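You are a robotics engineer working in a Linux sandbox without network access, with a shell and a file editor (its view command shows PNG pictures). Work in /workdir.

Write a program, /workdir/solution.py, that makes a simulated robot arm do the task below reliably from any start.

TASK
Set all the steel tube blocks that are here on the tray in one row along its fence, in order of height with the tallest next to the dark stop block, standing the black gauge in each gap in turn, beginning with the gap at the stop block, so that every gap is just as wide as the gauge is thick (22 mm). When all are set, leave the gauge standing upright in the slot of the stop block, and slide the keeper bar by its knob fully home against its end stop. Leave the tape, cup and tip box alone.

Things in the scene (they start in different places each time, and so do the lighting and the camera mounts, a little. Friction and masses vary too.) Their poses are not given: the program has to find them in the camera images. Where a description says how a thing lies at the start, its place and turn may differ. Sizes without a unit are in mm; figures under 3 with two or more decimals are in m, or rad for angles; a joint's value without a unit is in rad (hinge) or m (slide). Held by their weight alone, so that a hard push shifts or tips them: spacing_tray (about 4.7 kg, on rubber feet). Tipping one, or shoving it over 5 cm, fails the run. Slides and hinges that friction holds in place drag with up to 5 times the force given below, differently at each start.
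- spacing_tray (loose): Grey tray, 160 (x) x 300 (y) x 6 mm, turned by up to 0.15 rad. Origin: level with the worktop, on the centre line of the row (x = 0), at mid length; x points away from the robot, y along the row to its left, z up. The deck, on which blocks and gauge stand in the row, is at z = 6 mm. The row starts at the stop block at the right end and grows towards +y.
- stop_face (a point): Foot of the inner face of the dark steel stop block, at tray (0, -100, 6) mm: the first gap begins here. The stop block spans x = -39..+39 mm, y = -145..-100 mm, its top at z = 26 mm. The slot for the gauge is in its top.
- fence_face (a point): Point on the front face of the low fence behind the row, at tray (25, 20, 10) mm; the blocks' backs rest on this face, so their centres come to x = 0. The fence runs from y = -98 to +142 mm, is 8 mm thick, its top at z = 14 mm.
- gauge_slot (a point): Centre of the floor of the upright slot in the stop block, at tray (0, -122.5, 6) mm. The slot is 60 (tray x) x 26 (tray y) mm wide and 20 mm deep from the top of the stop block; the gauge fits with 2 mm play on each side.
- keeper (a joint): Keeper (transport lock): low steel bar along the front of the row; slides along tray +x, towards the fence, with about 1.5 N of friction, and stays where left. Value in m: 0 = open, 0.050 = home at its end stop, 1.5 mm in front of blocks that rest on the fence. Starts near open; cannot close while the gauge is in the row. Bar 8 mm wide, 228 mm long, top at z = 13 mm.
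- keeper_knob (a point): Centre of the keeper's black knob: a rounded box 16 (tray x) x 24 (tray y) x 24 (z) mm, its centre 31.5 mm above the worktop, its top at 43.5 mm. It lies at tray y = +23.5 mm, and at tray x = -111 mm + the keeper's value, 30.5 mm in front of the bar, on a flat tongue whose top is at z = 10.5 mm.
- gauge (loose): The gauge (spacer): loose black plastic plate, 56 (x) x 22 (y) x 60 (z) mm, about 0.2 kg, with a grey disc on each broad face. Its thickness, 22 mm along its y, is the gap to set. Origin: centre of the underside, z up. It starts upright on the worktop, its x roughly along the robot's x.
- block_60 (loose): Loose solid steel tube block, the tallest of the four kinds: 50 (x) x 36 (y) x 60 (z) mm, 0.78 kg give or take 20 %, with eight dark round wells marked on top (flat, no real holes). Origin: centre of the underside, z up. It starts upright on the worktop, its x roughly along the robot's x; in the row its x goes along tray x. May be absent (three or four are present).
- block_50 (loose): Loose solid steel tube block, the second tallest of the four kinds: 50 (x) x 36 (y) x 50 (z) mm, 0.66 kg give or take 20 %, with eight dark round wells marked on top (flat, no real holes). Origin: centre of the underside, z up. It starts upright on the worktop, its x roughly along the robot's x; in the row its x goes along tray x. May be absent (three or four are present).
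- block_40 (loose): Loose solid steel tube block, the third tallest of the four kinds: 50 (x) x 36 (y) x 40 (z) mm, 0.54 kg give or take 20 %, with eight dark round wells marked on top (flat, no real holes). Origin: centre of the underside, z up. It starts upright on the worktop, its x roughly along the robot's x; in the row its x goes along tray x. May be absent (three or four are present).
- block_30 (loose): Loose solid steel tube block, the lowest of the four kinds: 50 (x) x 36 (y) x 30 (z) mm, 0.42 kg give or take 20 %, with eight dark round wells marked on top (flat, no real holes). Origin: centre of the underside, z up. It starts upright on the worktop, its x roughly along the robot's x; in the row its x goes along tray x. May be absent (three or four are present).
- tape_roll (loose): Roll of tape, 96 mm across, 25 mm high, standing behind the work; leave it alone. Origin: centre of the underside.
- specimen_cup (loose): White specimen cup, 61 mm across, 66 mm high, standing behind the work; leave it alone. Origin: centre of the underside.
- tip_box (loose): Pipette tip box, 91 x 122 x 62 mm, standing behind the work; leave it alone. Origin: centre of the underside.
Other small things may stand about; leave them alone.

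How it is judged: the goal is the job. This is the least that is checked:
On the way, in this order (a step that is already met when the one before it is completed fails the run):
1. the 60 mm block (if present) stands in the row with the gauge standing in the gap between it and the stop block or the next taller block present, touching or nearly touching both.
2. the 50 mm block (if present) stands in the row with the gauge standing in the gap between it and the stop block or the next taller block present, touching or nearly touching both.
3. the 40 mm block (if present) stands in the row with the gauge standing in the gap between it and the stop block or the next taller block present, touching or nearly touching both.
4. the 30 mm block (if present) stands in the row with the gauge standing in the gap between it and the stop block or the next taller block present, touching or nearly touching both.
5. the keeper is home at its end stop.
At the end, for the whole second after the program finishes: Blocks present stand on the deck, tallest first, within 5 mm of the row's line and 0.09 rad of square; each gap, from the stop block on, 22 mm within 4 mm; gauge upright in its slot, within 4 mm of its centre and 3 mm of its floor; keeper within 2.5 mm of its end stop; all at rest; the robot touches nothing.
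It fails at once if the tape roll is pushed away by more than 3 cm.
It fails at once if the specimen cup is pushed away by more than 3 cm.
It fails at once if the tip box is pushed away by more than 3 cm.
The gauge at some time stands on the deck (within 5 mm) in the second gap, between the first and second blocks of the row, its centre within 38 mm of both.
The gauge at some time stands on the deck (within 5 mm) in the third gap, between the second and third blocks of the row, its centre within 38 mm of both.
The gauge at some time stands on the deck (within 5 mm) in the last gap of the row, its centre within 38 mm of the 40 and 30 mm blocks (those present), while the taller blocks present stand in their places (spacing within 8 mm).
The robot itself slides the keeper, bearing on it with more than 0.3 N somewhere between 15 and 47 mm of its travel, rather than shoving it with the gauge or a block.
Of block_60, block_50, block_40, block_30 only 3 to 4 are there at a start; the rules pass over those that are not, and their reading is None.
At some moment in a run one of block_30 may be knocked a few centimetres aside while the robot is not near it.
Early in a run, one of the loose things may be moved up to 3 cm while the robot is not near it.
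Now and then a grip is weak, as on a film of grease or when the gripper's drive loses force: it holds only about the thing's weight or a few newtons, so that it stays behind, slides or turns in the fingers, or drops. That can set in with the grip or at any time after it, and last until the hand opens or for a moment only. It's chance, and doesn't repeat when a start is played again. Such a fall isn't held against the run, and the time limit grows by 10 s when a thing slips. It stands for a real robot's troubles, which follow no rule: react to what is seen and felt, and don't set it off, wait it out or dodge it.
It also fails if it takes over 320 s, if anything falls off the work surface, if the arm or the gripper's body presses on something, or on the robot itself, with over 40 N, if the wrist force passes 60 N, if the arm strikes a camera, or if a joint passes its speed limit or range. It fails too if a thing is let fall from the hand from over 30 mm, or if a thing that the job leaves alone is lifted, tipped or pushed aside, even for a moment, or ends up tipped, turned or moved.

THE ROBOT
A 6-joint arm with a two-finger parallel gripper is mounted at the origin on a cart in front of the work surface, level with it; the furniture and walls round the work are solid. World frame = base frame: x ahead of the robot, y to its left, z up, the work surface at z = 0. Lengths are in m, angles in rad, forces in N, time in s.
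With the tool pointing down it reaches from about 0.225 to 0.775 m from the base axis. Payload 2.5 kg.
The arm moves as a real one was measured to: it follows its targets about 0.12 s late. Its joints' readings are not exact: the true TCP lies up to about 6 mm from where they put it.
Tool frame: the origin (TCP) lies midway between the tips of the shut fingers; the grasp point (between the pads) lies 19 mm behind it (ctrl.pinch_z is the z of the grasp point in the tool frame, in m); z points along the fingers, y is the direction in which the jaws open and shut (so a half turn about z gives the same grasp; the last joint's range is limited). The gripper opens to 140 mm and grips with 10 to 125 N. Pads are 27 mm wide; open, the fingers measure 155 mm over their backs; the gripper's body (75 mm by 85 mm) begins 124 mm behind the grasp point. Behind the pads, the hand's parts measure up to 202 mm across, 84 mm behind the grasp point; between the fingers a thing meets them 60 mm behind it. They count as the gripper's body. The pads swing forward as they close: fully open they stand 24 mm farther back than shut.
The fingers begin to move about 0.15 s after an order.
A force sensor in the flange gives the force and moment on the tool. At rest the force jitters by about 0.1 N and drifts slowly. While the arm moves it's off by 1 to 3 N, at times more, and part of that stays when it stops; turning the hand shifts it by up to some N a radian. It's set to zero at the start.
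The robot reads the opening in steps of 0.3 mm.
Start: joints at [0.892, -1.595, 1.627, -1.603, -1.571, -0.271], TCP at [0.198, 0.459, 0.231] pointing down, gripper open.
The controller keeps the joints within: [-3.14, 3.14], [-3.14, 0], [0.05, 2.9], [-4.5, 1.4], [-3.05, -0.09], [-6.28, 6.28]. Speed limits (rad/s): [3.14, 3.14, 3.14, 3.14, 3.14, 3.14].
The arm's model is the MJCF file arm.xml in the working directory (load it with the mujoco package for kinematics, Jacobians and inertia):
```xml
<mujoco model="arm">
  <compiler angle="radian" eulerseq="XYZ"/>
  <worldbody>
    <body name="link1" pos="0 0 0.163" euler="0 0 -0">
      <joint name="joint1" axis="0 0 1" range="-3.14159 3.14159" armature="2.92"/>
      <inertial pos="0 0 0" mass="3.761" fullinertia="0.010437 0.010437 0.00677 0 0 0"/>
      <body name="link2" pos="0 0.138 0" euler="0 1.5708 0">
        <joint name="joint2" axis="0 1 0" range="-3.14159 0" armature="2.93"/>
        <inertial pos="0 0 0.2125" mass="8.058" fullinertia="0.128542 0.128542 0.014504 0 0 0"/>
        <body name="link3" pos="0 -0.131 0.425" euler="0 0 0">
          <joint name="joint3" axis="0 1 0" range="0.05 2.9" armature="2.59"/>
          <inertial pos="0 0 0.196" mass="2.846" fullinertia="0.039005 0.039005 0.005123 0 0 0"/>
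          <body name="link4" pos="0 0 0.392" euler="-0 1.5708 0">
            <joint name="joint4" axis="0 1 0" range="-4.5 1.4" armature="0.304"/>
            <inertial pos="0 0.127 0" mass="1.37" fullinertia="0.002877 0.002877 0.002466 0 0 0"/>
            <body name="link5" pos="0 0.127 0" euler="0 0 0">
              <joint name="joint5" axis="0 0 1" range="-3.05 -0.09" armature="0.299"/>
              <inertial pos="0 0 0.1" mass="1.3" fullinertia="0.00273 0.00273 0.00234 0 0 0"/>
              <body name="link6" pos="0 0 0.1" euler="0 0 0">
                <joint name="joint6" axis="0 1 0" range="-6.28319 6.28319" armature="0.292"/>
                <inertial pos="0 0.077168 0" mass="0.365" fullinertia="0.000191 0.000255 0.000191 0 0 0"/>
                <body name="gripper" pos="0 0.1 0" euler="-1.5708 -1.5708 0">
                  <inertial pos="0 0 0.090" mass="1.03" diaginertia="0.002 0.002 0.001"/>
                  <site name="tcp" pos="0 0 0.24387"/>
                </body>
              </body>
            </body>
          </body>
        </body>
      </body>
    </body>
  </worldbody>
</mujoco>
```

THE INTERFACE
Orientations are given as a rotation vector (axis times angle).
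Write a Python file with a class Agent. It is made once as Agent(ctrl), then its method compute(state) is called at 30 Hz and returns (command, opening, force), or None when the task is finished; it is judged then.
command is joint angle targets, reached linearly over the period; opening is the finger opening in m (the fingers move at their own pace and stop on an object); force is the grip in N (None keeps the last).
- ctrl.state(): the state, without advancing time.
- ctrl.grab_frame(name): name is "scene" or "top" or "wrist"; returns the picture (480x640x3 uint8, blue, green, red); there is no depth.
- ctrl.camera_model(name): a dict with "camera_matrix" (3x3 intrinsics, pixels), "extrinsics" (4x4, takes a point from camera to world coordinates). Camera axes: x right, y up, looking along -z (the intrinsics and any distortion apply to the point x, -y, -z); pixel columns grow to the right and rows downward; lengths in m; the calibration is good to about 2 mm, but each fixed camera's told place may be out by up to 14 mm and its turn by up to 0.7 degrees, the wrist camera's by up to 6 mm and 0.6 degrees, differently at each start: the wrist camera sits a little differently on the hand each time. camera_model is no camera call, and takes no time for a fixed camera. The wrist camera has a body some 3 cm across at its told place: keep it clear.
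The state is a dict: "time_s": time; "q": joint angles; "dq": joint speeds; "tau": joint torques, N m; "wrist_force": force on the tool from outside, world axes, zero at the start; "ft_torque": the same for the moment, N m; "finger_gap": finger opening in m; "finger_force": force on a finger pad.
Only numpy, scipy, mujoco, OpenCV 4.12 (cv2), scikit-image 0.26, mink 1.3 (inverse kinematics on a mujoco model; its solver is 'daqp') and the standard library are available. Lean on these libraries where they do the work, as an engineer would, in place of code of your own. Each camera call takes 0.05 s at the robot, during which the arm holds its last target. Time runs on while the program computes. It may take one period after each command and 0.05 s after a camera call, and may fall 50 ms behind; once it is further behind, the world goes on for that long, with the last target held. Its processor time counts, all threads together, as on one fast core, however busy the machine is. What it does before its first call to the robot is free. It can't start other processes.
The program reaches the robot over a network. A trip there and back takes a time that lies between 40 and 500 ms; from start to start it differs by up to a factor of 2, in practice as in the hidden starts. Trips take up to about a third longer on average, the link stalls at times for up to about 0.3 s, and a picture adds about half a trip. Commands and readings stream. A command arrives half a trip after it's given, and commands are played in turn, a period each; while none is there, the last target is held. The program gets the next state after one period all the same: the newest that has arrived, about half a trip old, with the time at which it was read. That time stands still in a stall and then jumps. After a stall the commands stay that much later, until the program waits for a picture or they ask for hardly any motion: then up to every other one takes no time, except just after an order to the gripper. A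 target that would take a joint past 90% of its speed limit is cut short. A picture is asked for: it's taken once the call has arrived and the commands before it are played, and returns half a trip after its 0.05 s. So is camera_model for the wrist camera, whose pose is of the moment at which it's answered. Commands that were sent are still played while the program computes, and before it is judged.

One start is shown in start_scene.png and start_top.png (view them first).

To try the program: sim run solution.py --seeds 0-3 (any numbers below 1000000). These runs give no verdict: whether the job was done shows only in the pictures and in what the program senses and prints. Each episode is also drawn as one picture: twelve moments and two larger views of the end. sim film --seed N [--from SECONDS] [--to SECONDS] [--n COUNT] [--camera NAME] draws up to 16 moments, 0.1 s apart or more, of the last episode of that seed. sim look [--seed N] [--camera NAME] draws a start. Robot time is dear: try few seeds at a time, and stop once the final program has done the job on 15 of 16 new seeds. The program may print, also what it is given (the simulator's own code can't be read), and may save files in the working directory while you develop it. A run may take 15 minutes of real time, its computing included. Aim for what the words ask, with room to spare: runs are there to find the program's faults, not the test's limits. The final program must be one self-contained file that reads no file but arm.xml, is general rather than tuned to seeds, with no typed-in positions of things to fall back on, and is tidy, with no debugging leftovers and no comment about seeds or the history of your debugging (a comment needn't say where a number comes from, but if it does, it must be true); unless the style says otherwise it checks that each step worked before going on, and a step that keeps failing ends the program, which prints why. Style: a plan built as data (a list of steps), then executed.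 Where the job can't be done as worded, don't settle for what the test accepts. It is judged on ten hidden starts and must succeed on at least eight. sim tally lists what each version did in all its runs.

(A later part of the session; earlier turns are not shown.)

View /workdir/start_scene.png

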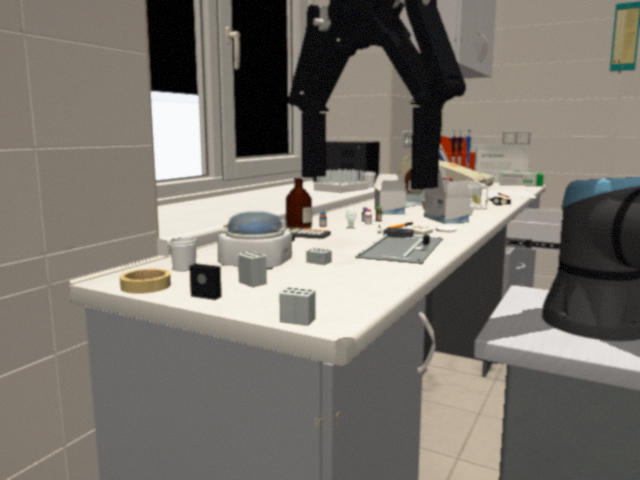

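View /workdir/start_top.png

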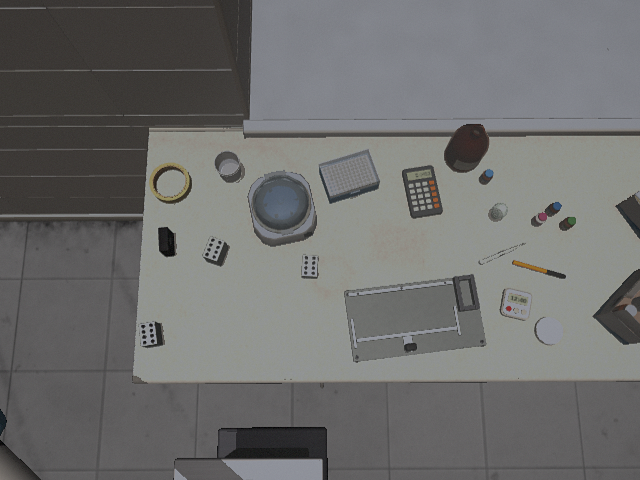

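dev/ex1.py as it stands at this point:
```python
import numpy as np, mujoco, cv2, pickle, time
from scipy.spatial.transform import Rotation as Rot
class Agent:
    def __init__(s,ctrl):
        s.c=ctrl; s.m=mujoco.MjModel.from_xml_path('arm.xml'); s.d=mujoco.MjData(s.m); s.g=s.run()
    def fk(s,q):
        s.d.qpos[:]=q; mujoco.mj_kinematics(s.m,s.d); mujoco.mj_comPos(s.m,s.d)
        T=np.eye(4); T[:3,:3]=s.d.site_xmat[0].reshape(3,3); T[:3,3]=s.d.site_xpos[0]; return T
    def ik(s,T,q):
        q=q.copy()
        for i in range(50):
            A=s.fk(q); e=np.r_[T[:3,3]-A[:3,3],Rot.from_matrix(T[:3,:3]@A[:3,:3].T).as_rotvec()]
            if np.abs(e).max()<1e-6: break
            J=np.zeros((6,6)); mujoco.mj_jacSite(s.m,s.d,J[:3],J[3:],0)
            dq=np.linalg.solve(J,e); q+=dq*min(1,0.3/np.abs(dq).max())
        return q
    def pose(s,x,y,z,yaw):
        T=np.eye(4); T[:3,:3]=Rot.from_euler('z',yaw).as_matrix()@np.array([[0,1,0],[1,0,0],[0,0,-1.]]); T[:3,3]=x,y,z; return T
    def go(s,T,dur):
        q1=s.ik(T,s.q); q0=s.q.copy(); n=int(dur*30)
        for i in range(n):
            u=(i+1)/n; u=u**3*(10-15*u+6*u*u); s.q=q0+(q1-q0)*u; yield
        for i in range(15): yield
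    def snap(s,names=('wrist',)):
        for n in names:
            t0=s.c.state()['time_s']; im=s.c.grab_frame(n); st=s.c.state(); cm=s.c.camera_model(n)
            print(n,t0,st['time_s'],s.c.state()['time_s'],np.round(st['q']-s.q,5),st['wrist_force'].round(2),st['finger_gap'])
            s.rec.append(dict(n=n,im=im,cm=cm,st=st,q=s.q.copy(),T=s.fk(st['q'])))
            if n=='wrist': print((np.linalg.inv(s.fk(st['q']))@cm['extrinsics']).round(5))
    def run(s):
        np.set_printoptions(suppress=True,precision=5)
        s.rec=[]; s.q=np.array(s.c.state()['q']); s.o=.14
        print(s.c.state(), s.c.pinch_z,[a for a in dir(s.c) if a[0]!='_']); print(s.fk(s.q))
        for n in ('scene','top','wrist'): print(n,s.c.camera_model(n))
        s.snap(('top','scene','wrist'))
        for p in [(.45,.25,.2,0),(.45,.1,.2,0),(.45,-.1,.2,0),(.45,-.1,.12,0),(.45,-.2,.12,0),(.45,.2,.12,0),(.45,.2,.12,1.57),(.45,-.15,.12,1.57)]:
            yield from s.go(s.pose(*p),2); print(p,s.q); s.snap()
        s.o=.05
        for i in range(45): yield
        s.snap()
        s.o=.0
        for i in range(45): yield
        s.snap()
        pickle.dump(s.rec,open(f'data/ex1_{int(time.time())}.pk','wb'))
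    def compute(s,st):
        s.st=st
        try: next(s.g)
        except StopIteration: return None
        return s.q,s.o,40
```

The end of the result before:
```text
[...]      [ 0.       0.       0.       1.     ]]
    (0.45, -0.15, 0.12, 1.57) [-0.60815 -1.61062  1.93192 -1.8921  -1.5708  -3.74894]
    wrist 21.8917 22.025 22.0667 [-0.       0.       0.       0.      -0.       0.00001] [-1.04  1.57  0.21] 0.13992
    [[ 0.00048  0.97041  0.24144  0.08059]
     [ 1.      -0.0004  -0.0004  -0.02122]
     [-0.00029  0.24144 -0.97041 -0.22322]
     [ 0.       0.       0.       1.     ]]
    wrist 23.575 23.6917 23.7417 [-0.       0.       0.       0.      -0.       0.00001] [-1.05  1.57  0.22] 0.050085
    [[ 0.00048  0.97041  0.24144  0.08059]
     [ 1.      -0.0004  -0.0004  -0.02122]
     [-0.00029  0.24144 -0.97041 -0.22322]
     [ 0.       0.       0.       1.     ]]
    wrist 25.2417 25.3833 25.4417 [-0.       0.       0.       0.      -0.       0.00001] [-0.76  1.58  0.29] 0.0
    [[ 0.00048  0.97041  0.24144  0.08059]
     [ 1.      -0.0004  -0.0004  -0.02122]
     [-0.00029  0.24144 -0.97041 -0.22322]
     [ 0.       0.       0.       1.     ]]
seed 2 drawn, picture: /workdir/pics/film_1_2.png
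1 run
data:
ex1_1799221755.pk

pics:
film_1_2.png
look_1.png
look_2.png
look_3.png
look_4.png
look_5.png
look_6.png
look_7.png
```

```bash
cd /workdir; python -c "
import cv2,numpy as np,pickle,glob
r=pickle.load(open(glob.glob('data/ex1*')[0],'rb'))
im=[x['im'] for x in r]
cv2.imwrite('m.png',np.vstack([np.hstack(im[3:6]),np.hstack(im[6:9]),np.hstack([im[9],im[11],im[12]])]))
cv2.imwrite('m2.png',cv2.resize(im[6],None,fx=2.5,fy=2.5,interpolation=cv2.INTER_CUBIC))"
```

View /workdir/m.png

View /workdir/pics/film_1_2.png

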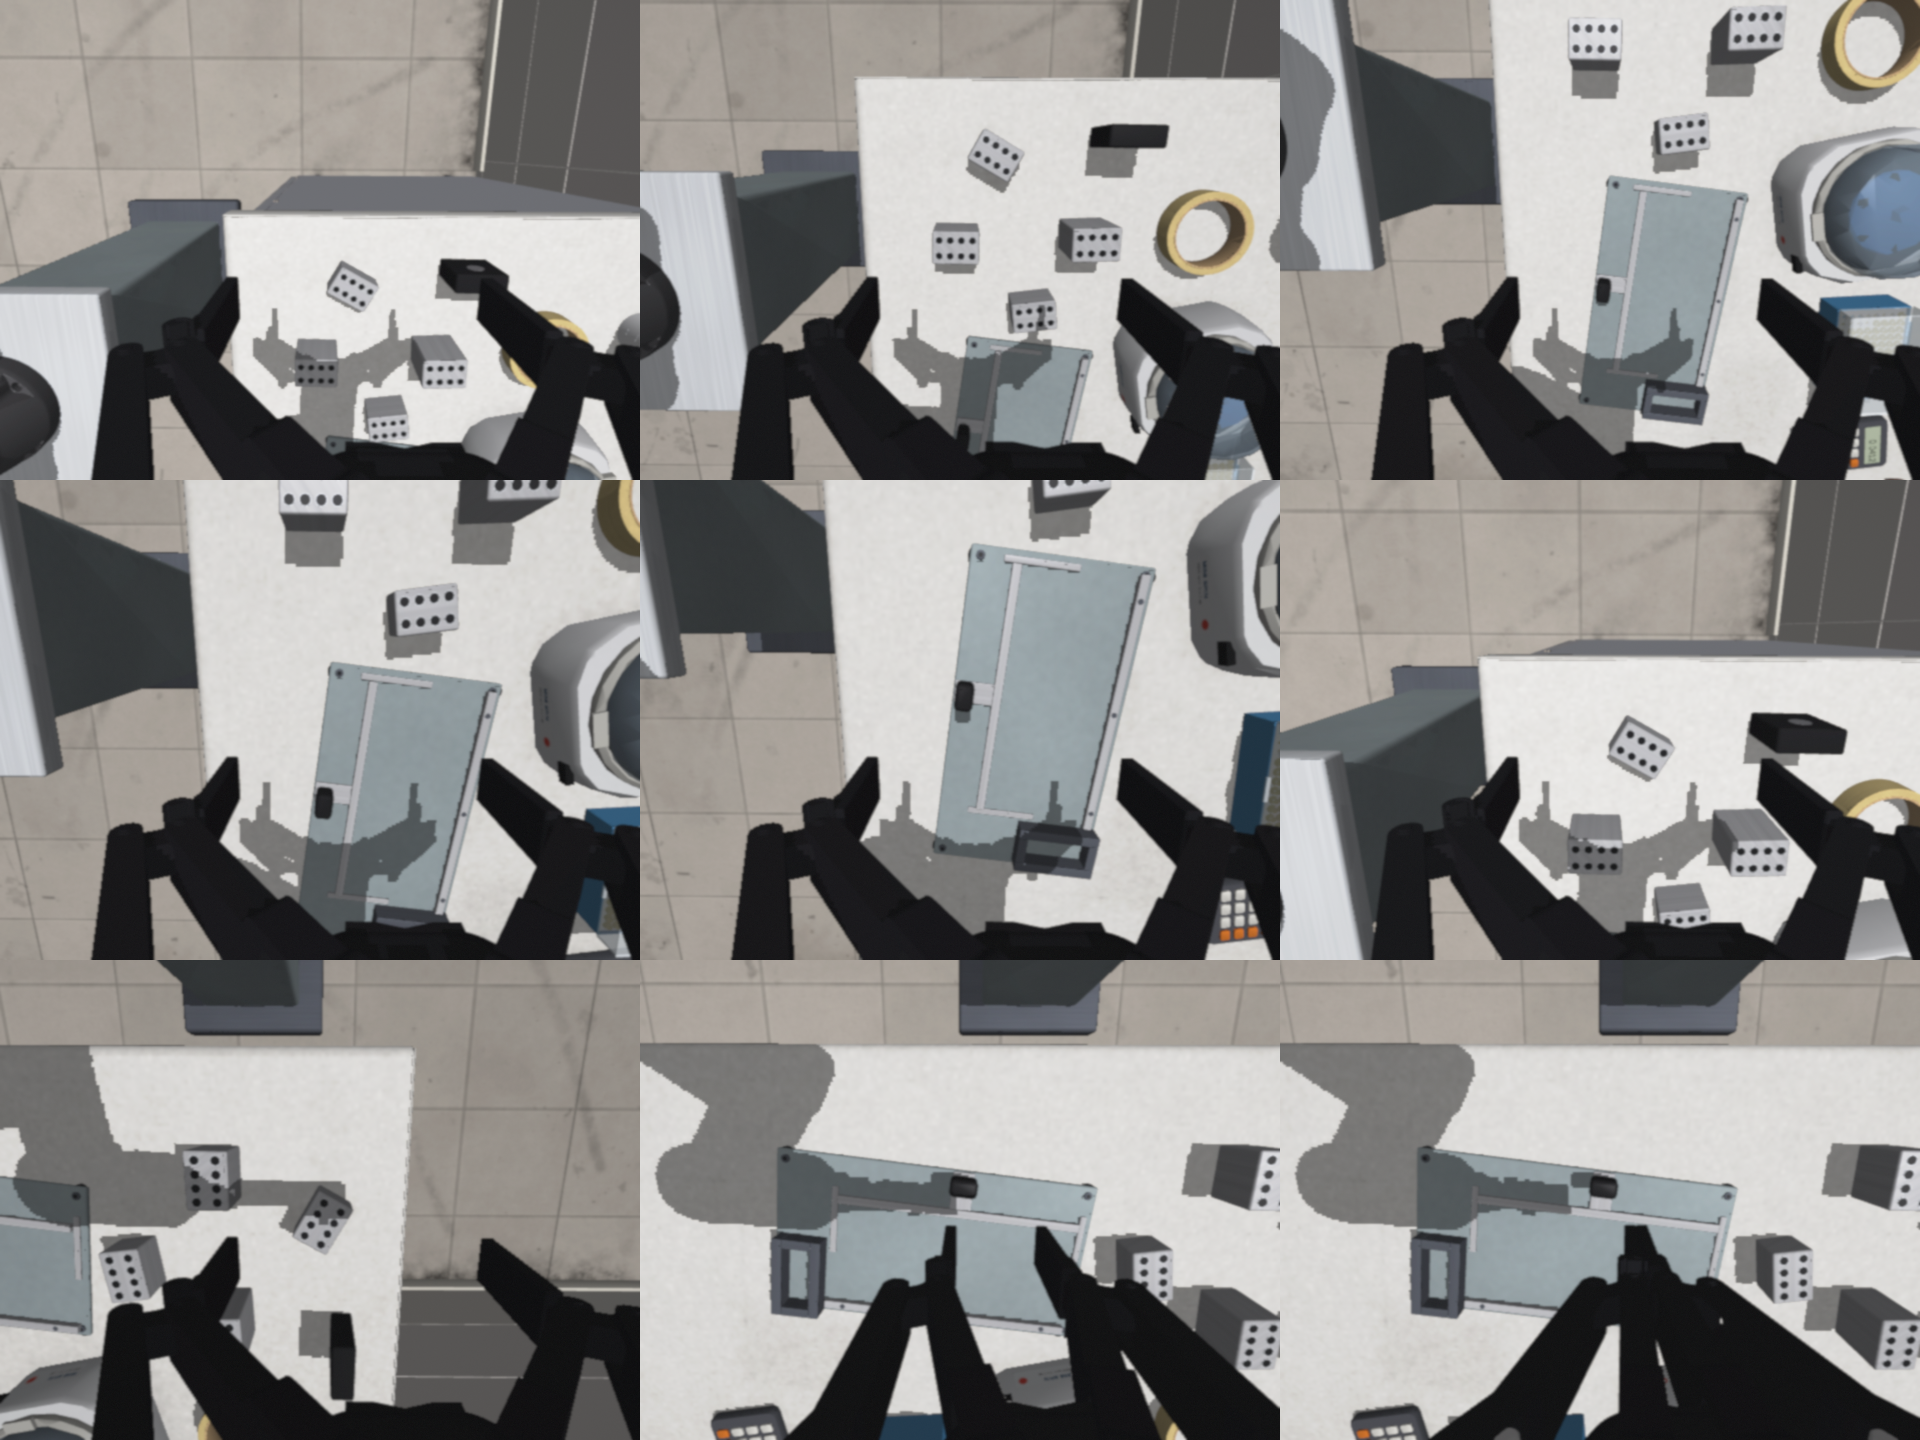

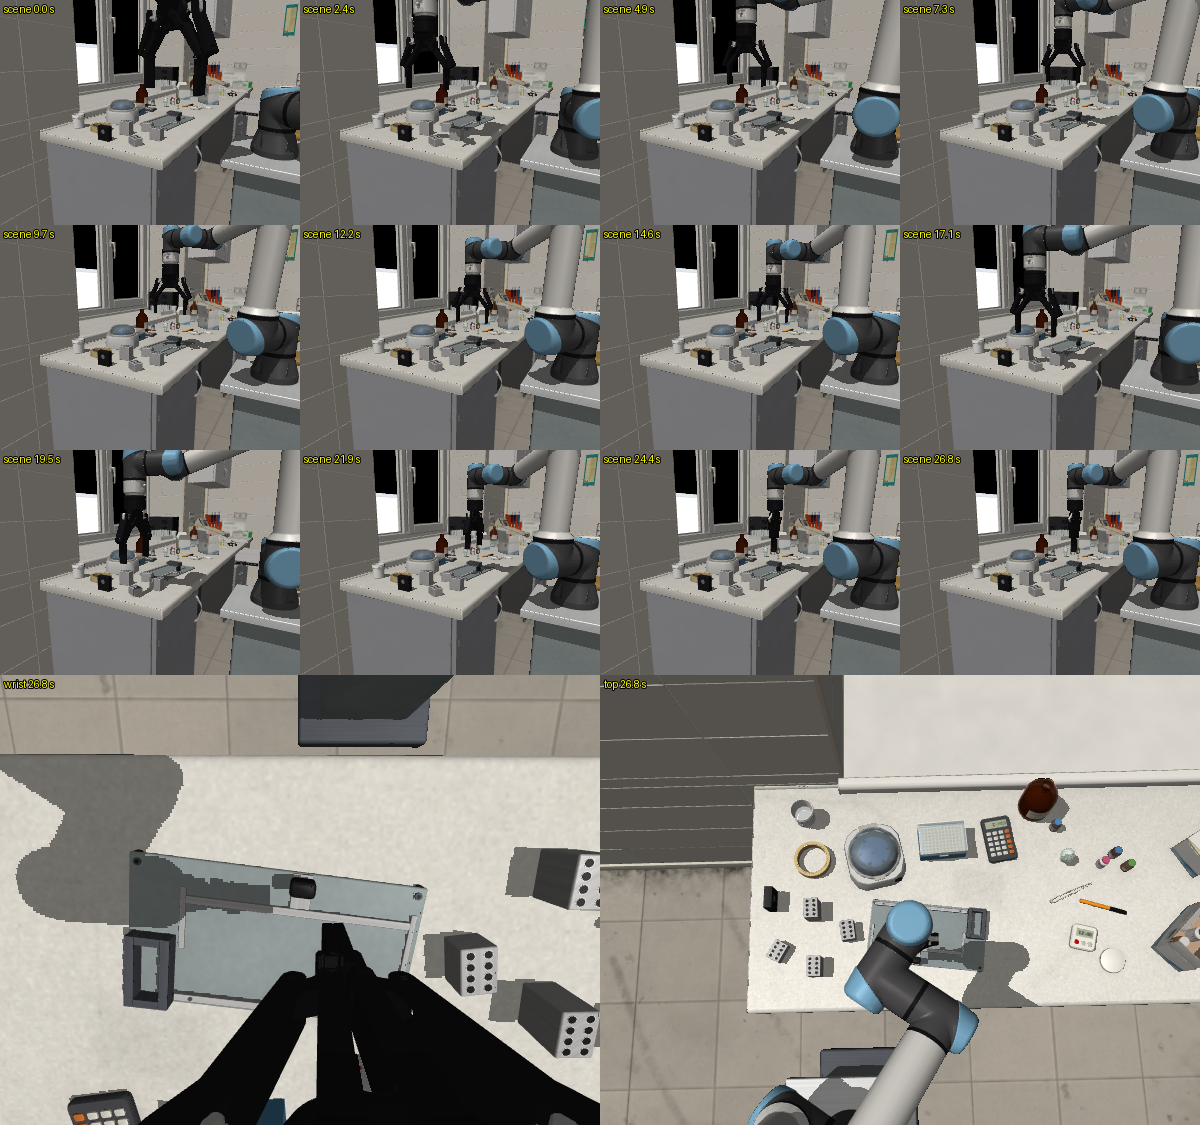

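```bash
cd /workdir; python -c "
import cv2,numpy as np,pickle,glob
r=pickle.load(open(glob.glob('data/ex1*')[0],'rb'))
im=[x['im'] for x in r]
z=lambda a:cv2.resize(a,None,fx=3,fy=3,interpolation=cv2.INTER_CUBIC)
cv2.imwrite('m2.png',np.hstack([z(im[7][30:420,270:540]),z(im[8][30:420,300:600])]))"
for s in $(seq 10 29); do sim look --seed $s --camera top >/dev/null; done; python -c "
import cv2,numpy as np
im=[cv2.resize(cv2.imread(f'pics/look_{i}.png')[130:400,120:520],None,fx=1.2,fy=1.2) for i in range(8,28)]
cv2.imwrite('m.png',np.vstack([np.hstack(im[i:i+4]) for i in range(0,20,4)]))"
```

View /workdir/m2.png

View /workdir/m.png

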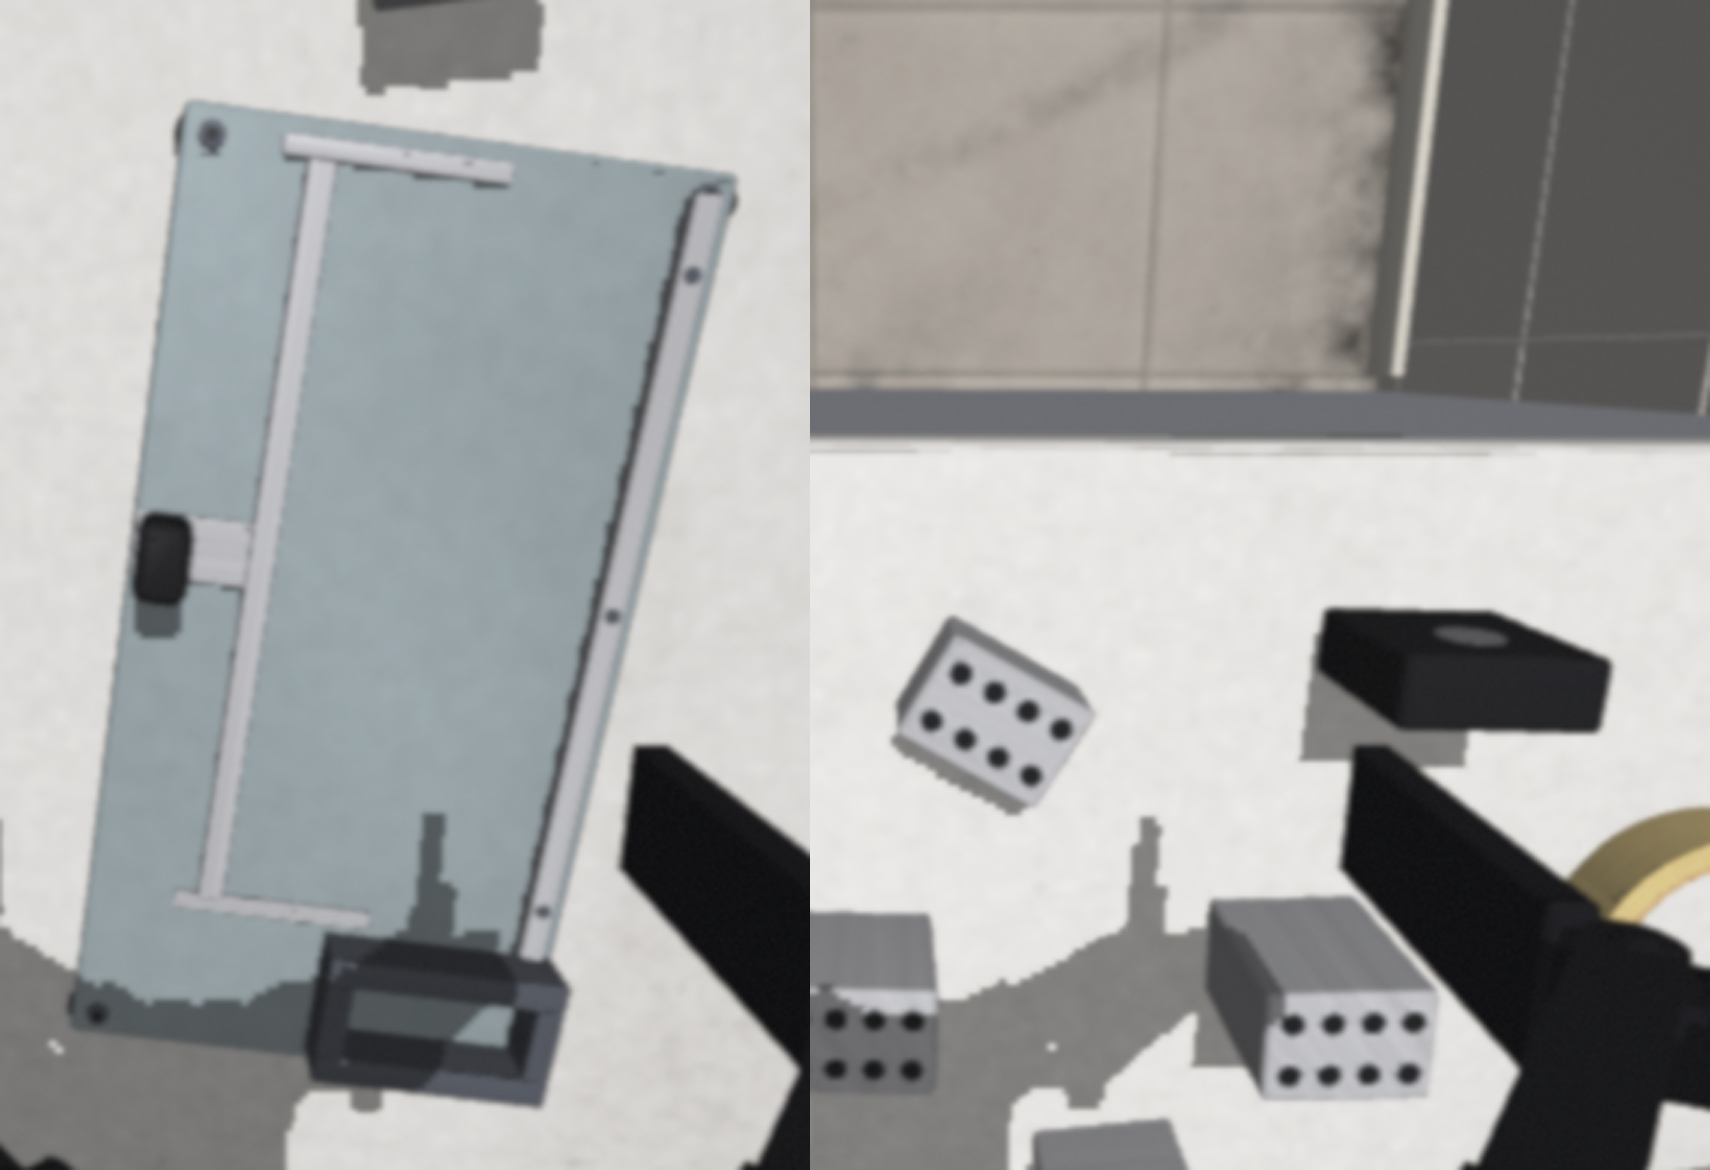

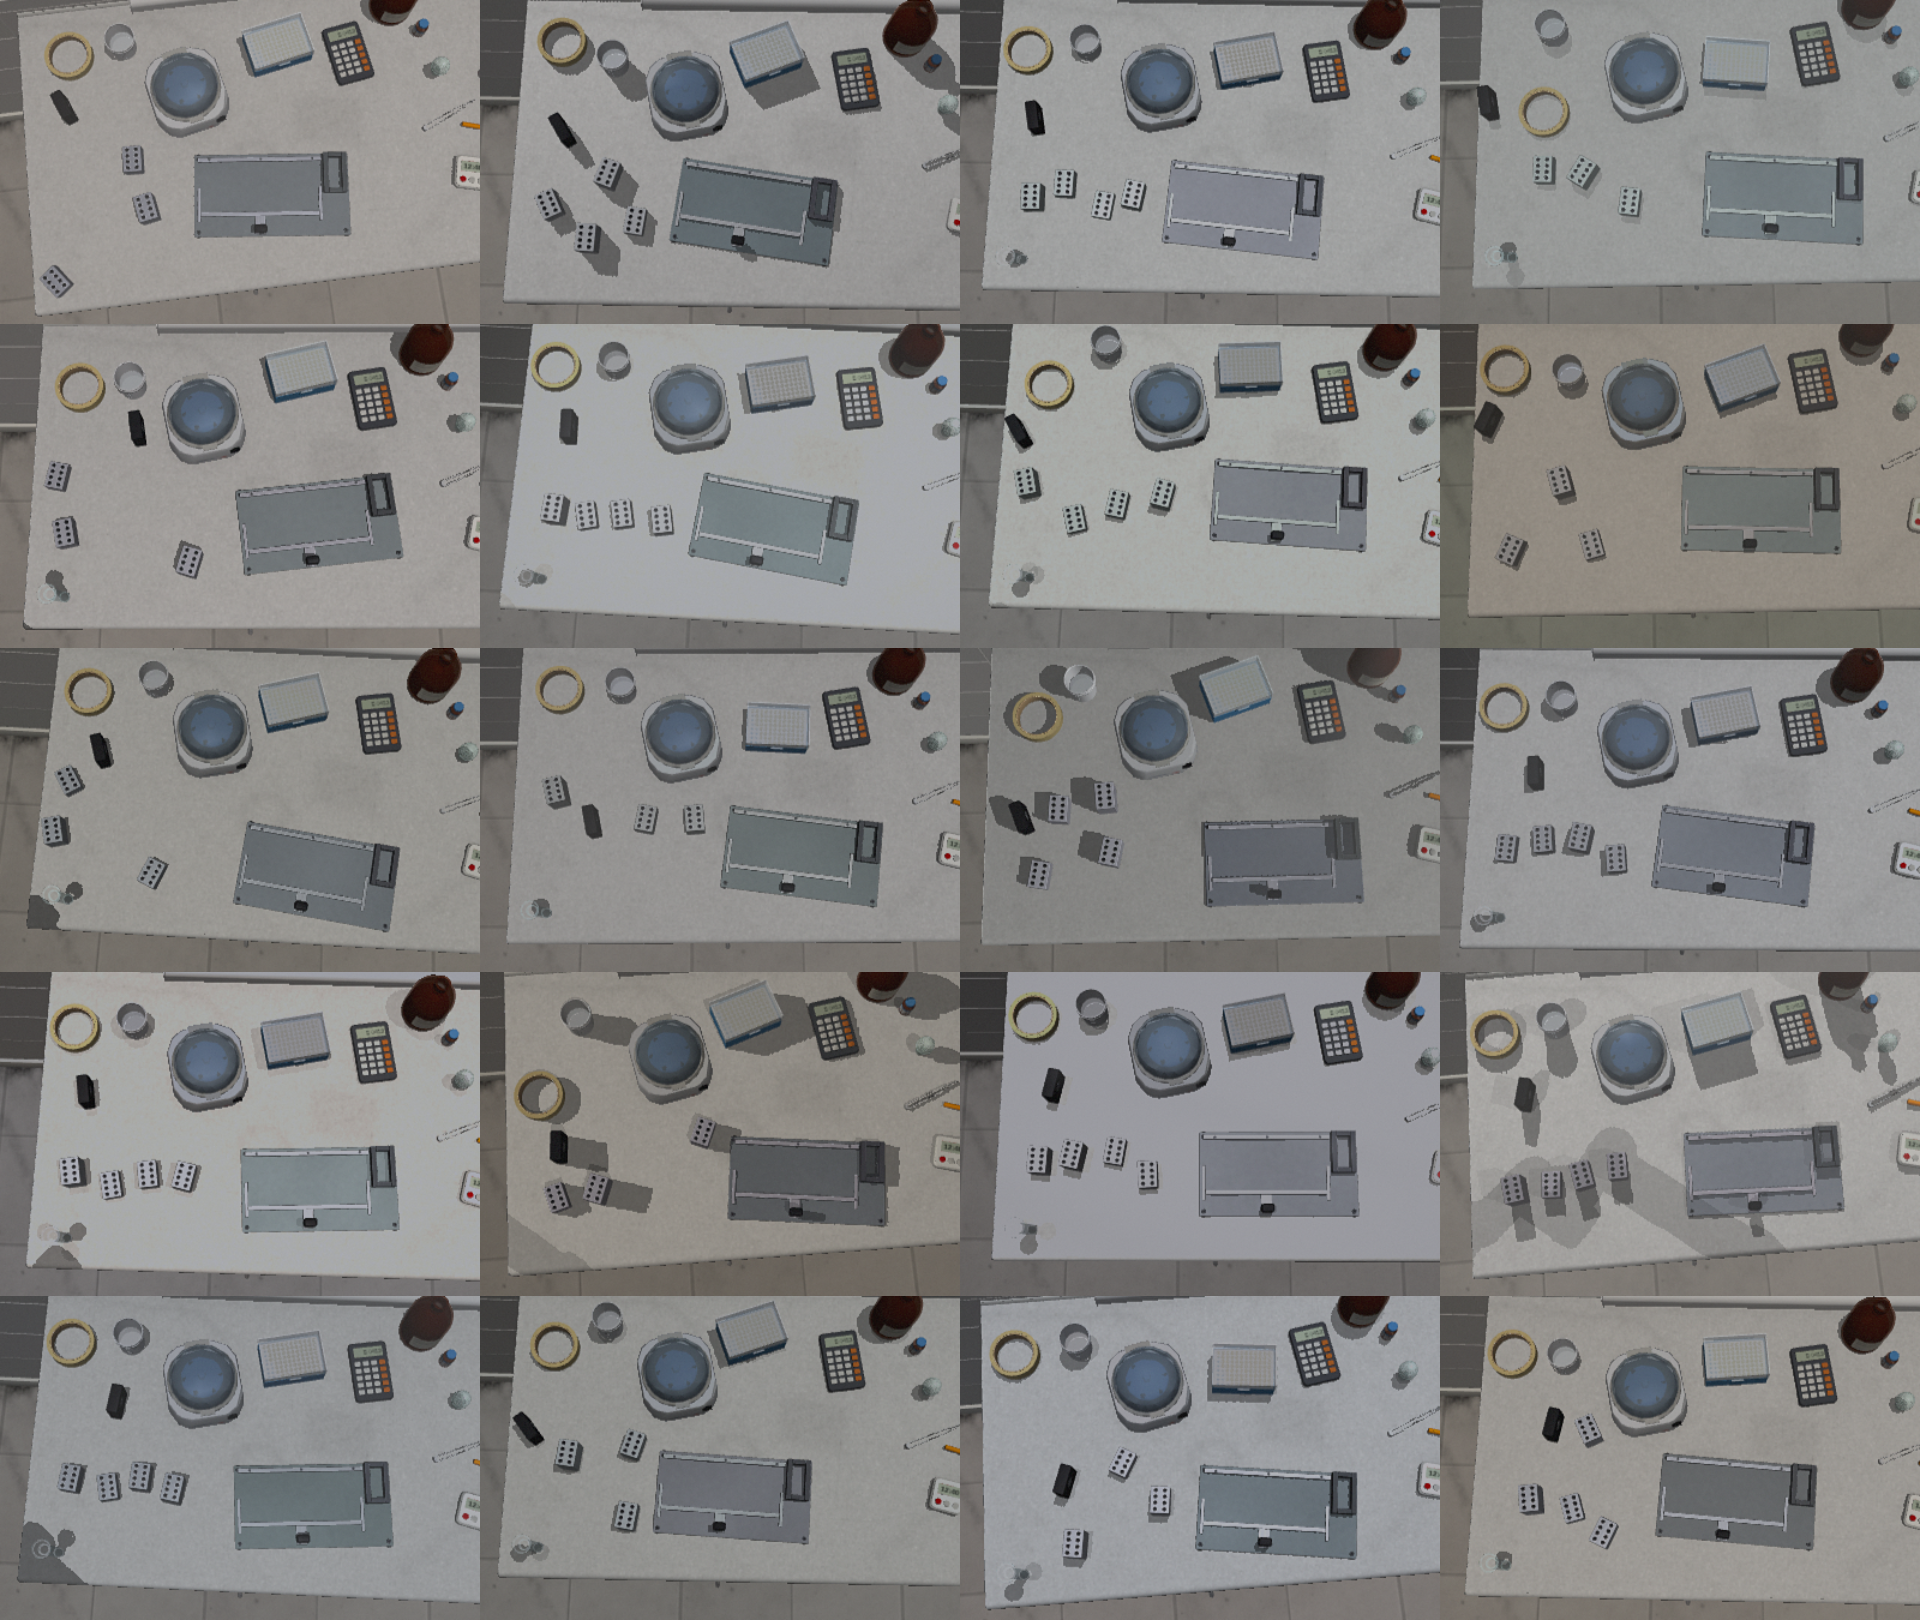

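```bash
cd /workdir; python - <<'E'
s=open('dev/ex1.py').read()
a=s.index("        print(s.c.state(), s.c.pinch_z"); b=s.index("        pickle.dump")
s=s[:a]+'''        s.snap(('top','scene'))
        P=np.pi
        for p in [(.47,.2,.16,P),(.47,.2,.08,P),(.5,.1,.10,P),(.42,.0,.16,P),(.47,-.14,.10,P),(.47,-.2,.06,P),(.47,-.22,.16,P),(.47,-.3,.08,P),(.42,-.3,.12,P/2),(.52,-.3,.12,P/2),(.47,-.36,.12,0),(.47,-.42,.08,0),(.47,-.2,.16,0),(.47,-.05,.16,0),(.47,0.03,.10,0),(.52,.1,.12,P/2),(.47,.2,.16,P),(.47,.2,.08,P)]:
            yield from s.go(s.pose(*p),1.6 if p[3]==getattr(s,'ly',9) else 2.6); s.ly=p[3]; s.snap()
        s.o=0
        yield from s.go(s.pose(.47,-.3,.12,P),2.5); s.snap()
        yield from s.go(s.pose(.48,-.3,.016,P),1.5); s.snap()
        f0=s.st['wrist_force'].copy(); z=.016
        for i in range(400):
            z-=.0001; s.q=s.ik(s.pose(.48,-.3,z,P),s.q); yield
            f=s.st['wrist_force']-f0
            if f[2]>1.: print(round(z,4),s.fk(s.st['q'])[2,3].round(5),f.round(1))
            if f[2]>12: break
        for i in range(20):
            yield
            if i%4==0: print(round(z,4),s.fk(s.st['q'])[2,3].round(5),(s.st['wrist_force']-f0).round(1))
        s.snap()
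        yield from s.go(s.pose(.48,-.3,.05,P),1)
'''+s[b:].replace('ex1_','ex2_')
s=s.replace("            if n=='wrist': print(","            if 0: print(").replace("            print(n,t0","            if 0: print(n,t0")
open('dev/ex2.py','w').write(s)
E
sim run dev/ex2.py --seeds 20;  python -c "
import cv2,numpy as np,pickle,glob
r=pickle.load(open(glob.glob('data/ex2*')[0],'rb'))
im=[cv2.resize(x['im'],None,fx=.75,fy=.75) for x in r[2:]]
cv2.imwrite('m.png',np.vstack([np.hstack(im[i:i+4]) for i in range(0,20,4)]))"
```

View /workdir/m.png

```text
seed 20: ran (58.84 s)
  peaks (forces smoothed over 0.04 s; joint_speed as a share of its limit): {'wrist_N': 21.54, 'joint_speed': 0.45}
  printed:
    0.009 0.00958 [-0.3  0.7  2.5]
    0.0089 0.00957 [-1.1  1.5  4. ]
    0.0088 0.00954 [-2.3  2.3  6.3]
    0.0087 0.00952 [-2.4  2.6  7.5]
    0.0086 0.00949 [-3.2  3.3  9.5]
    0.0085 0.00948 [-3.6  3.7 10.8]
    0.0084 0.00946 [-4.2  3.9 12.4]
    0.0084 0.00943 [-4.7  4.9 14.4]
    0.0084 0.00937 [-6.7  6.1 19.5]
    0.0084 0.00937 [-6.6  6.6 19.6]
    0.0084 0.00937 [-6.7  6.5 19.8]
    0.0084 0.00937 [-6.7  6.4 19.7]
seed 20 drawn, picture: /workdir/pics/film_2_20.png
1 run
```

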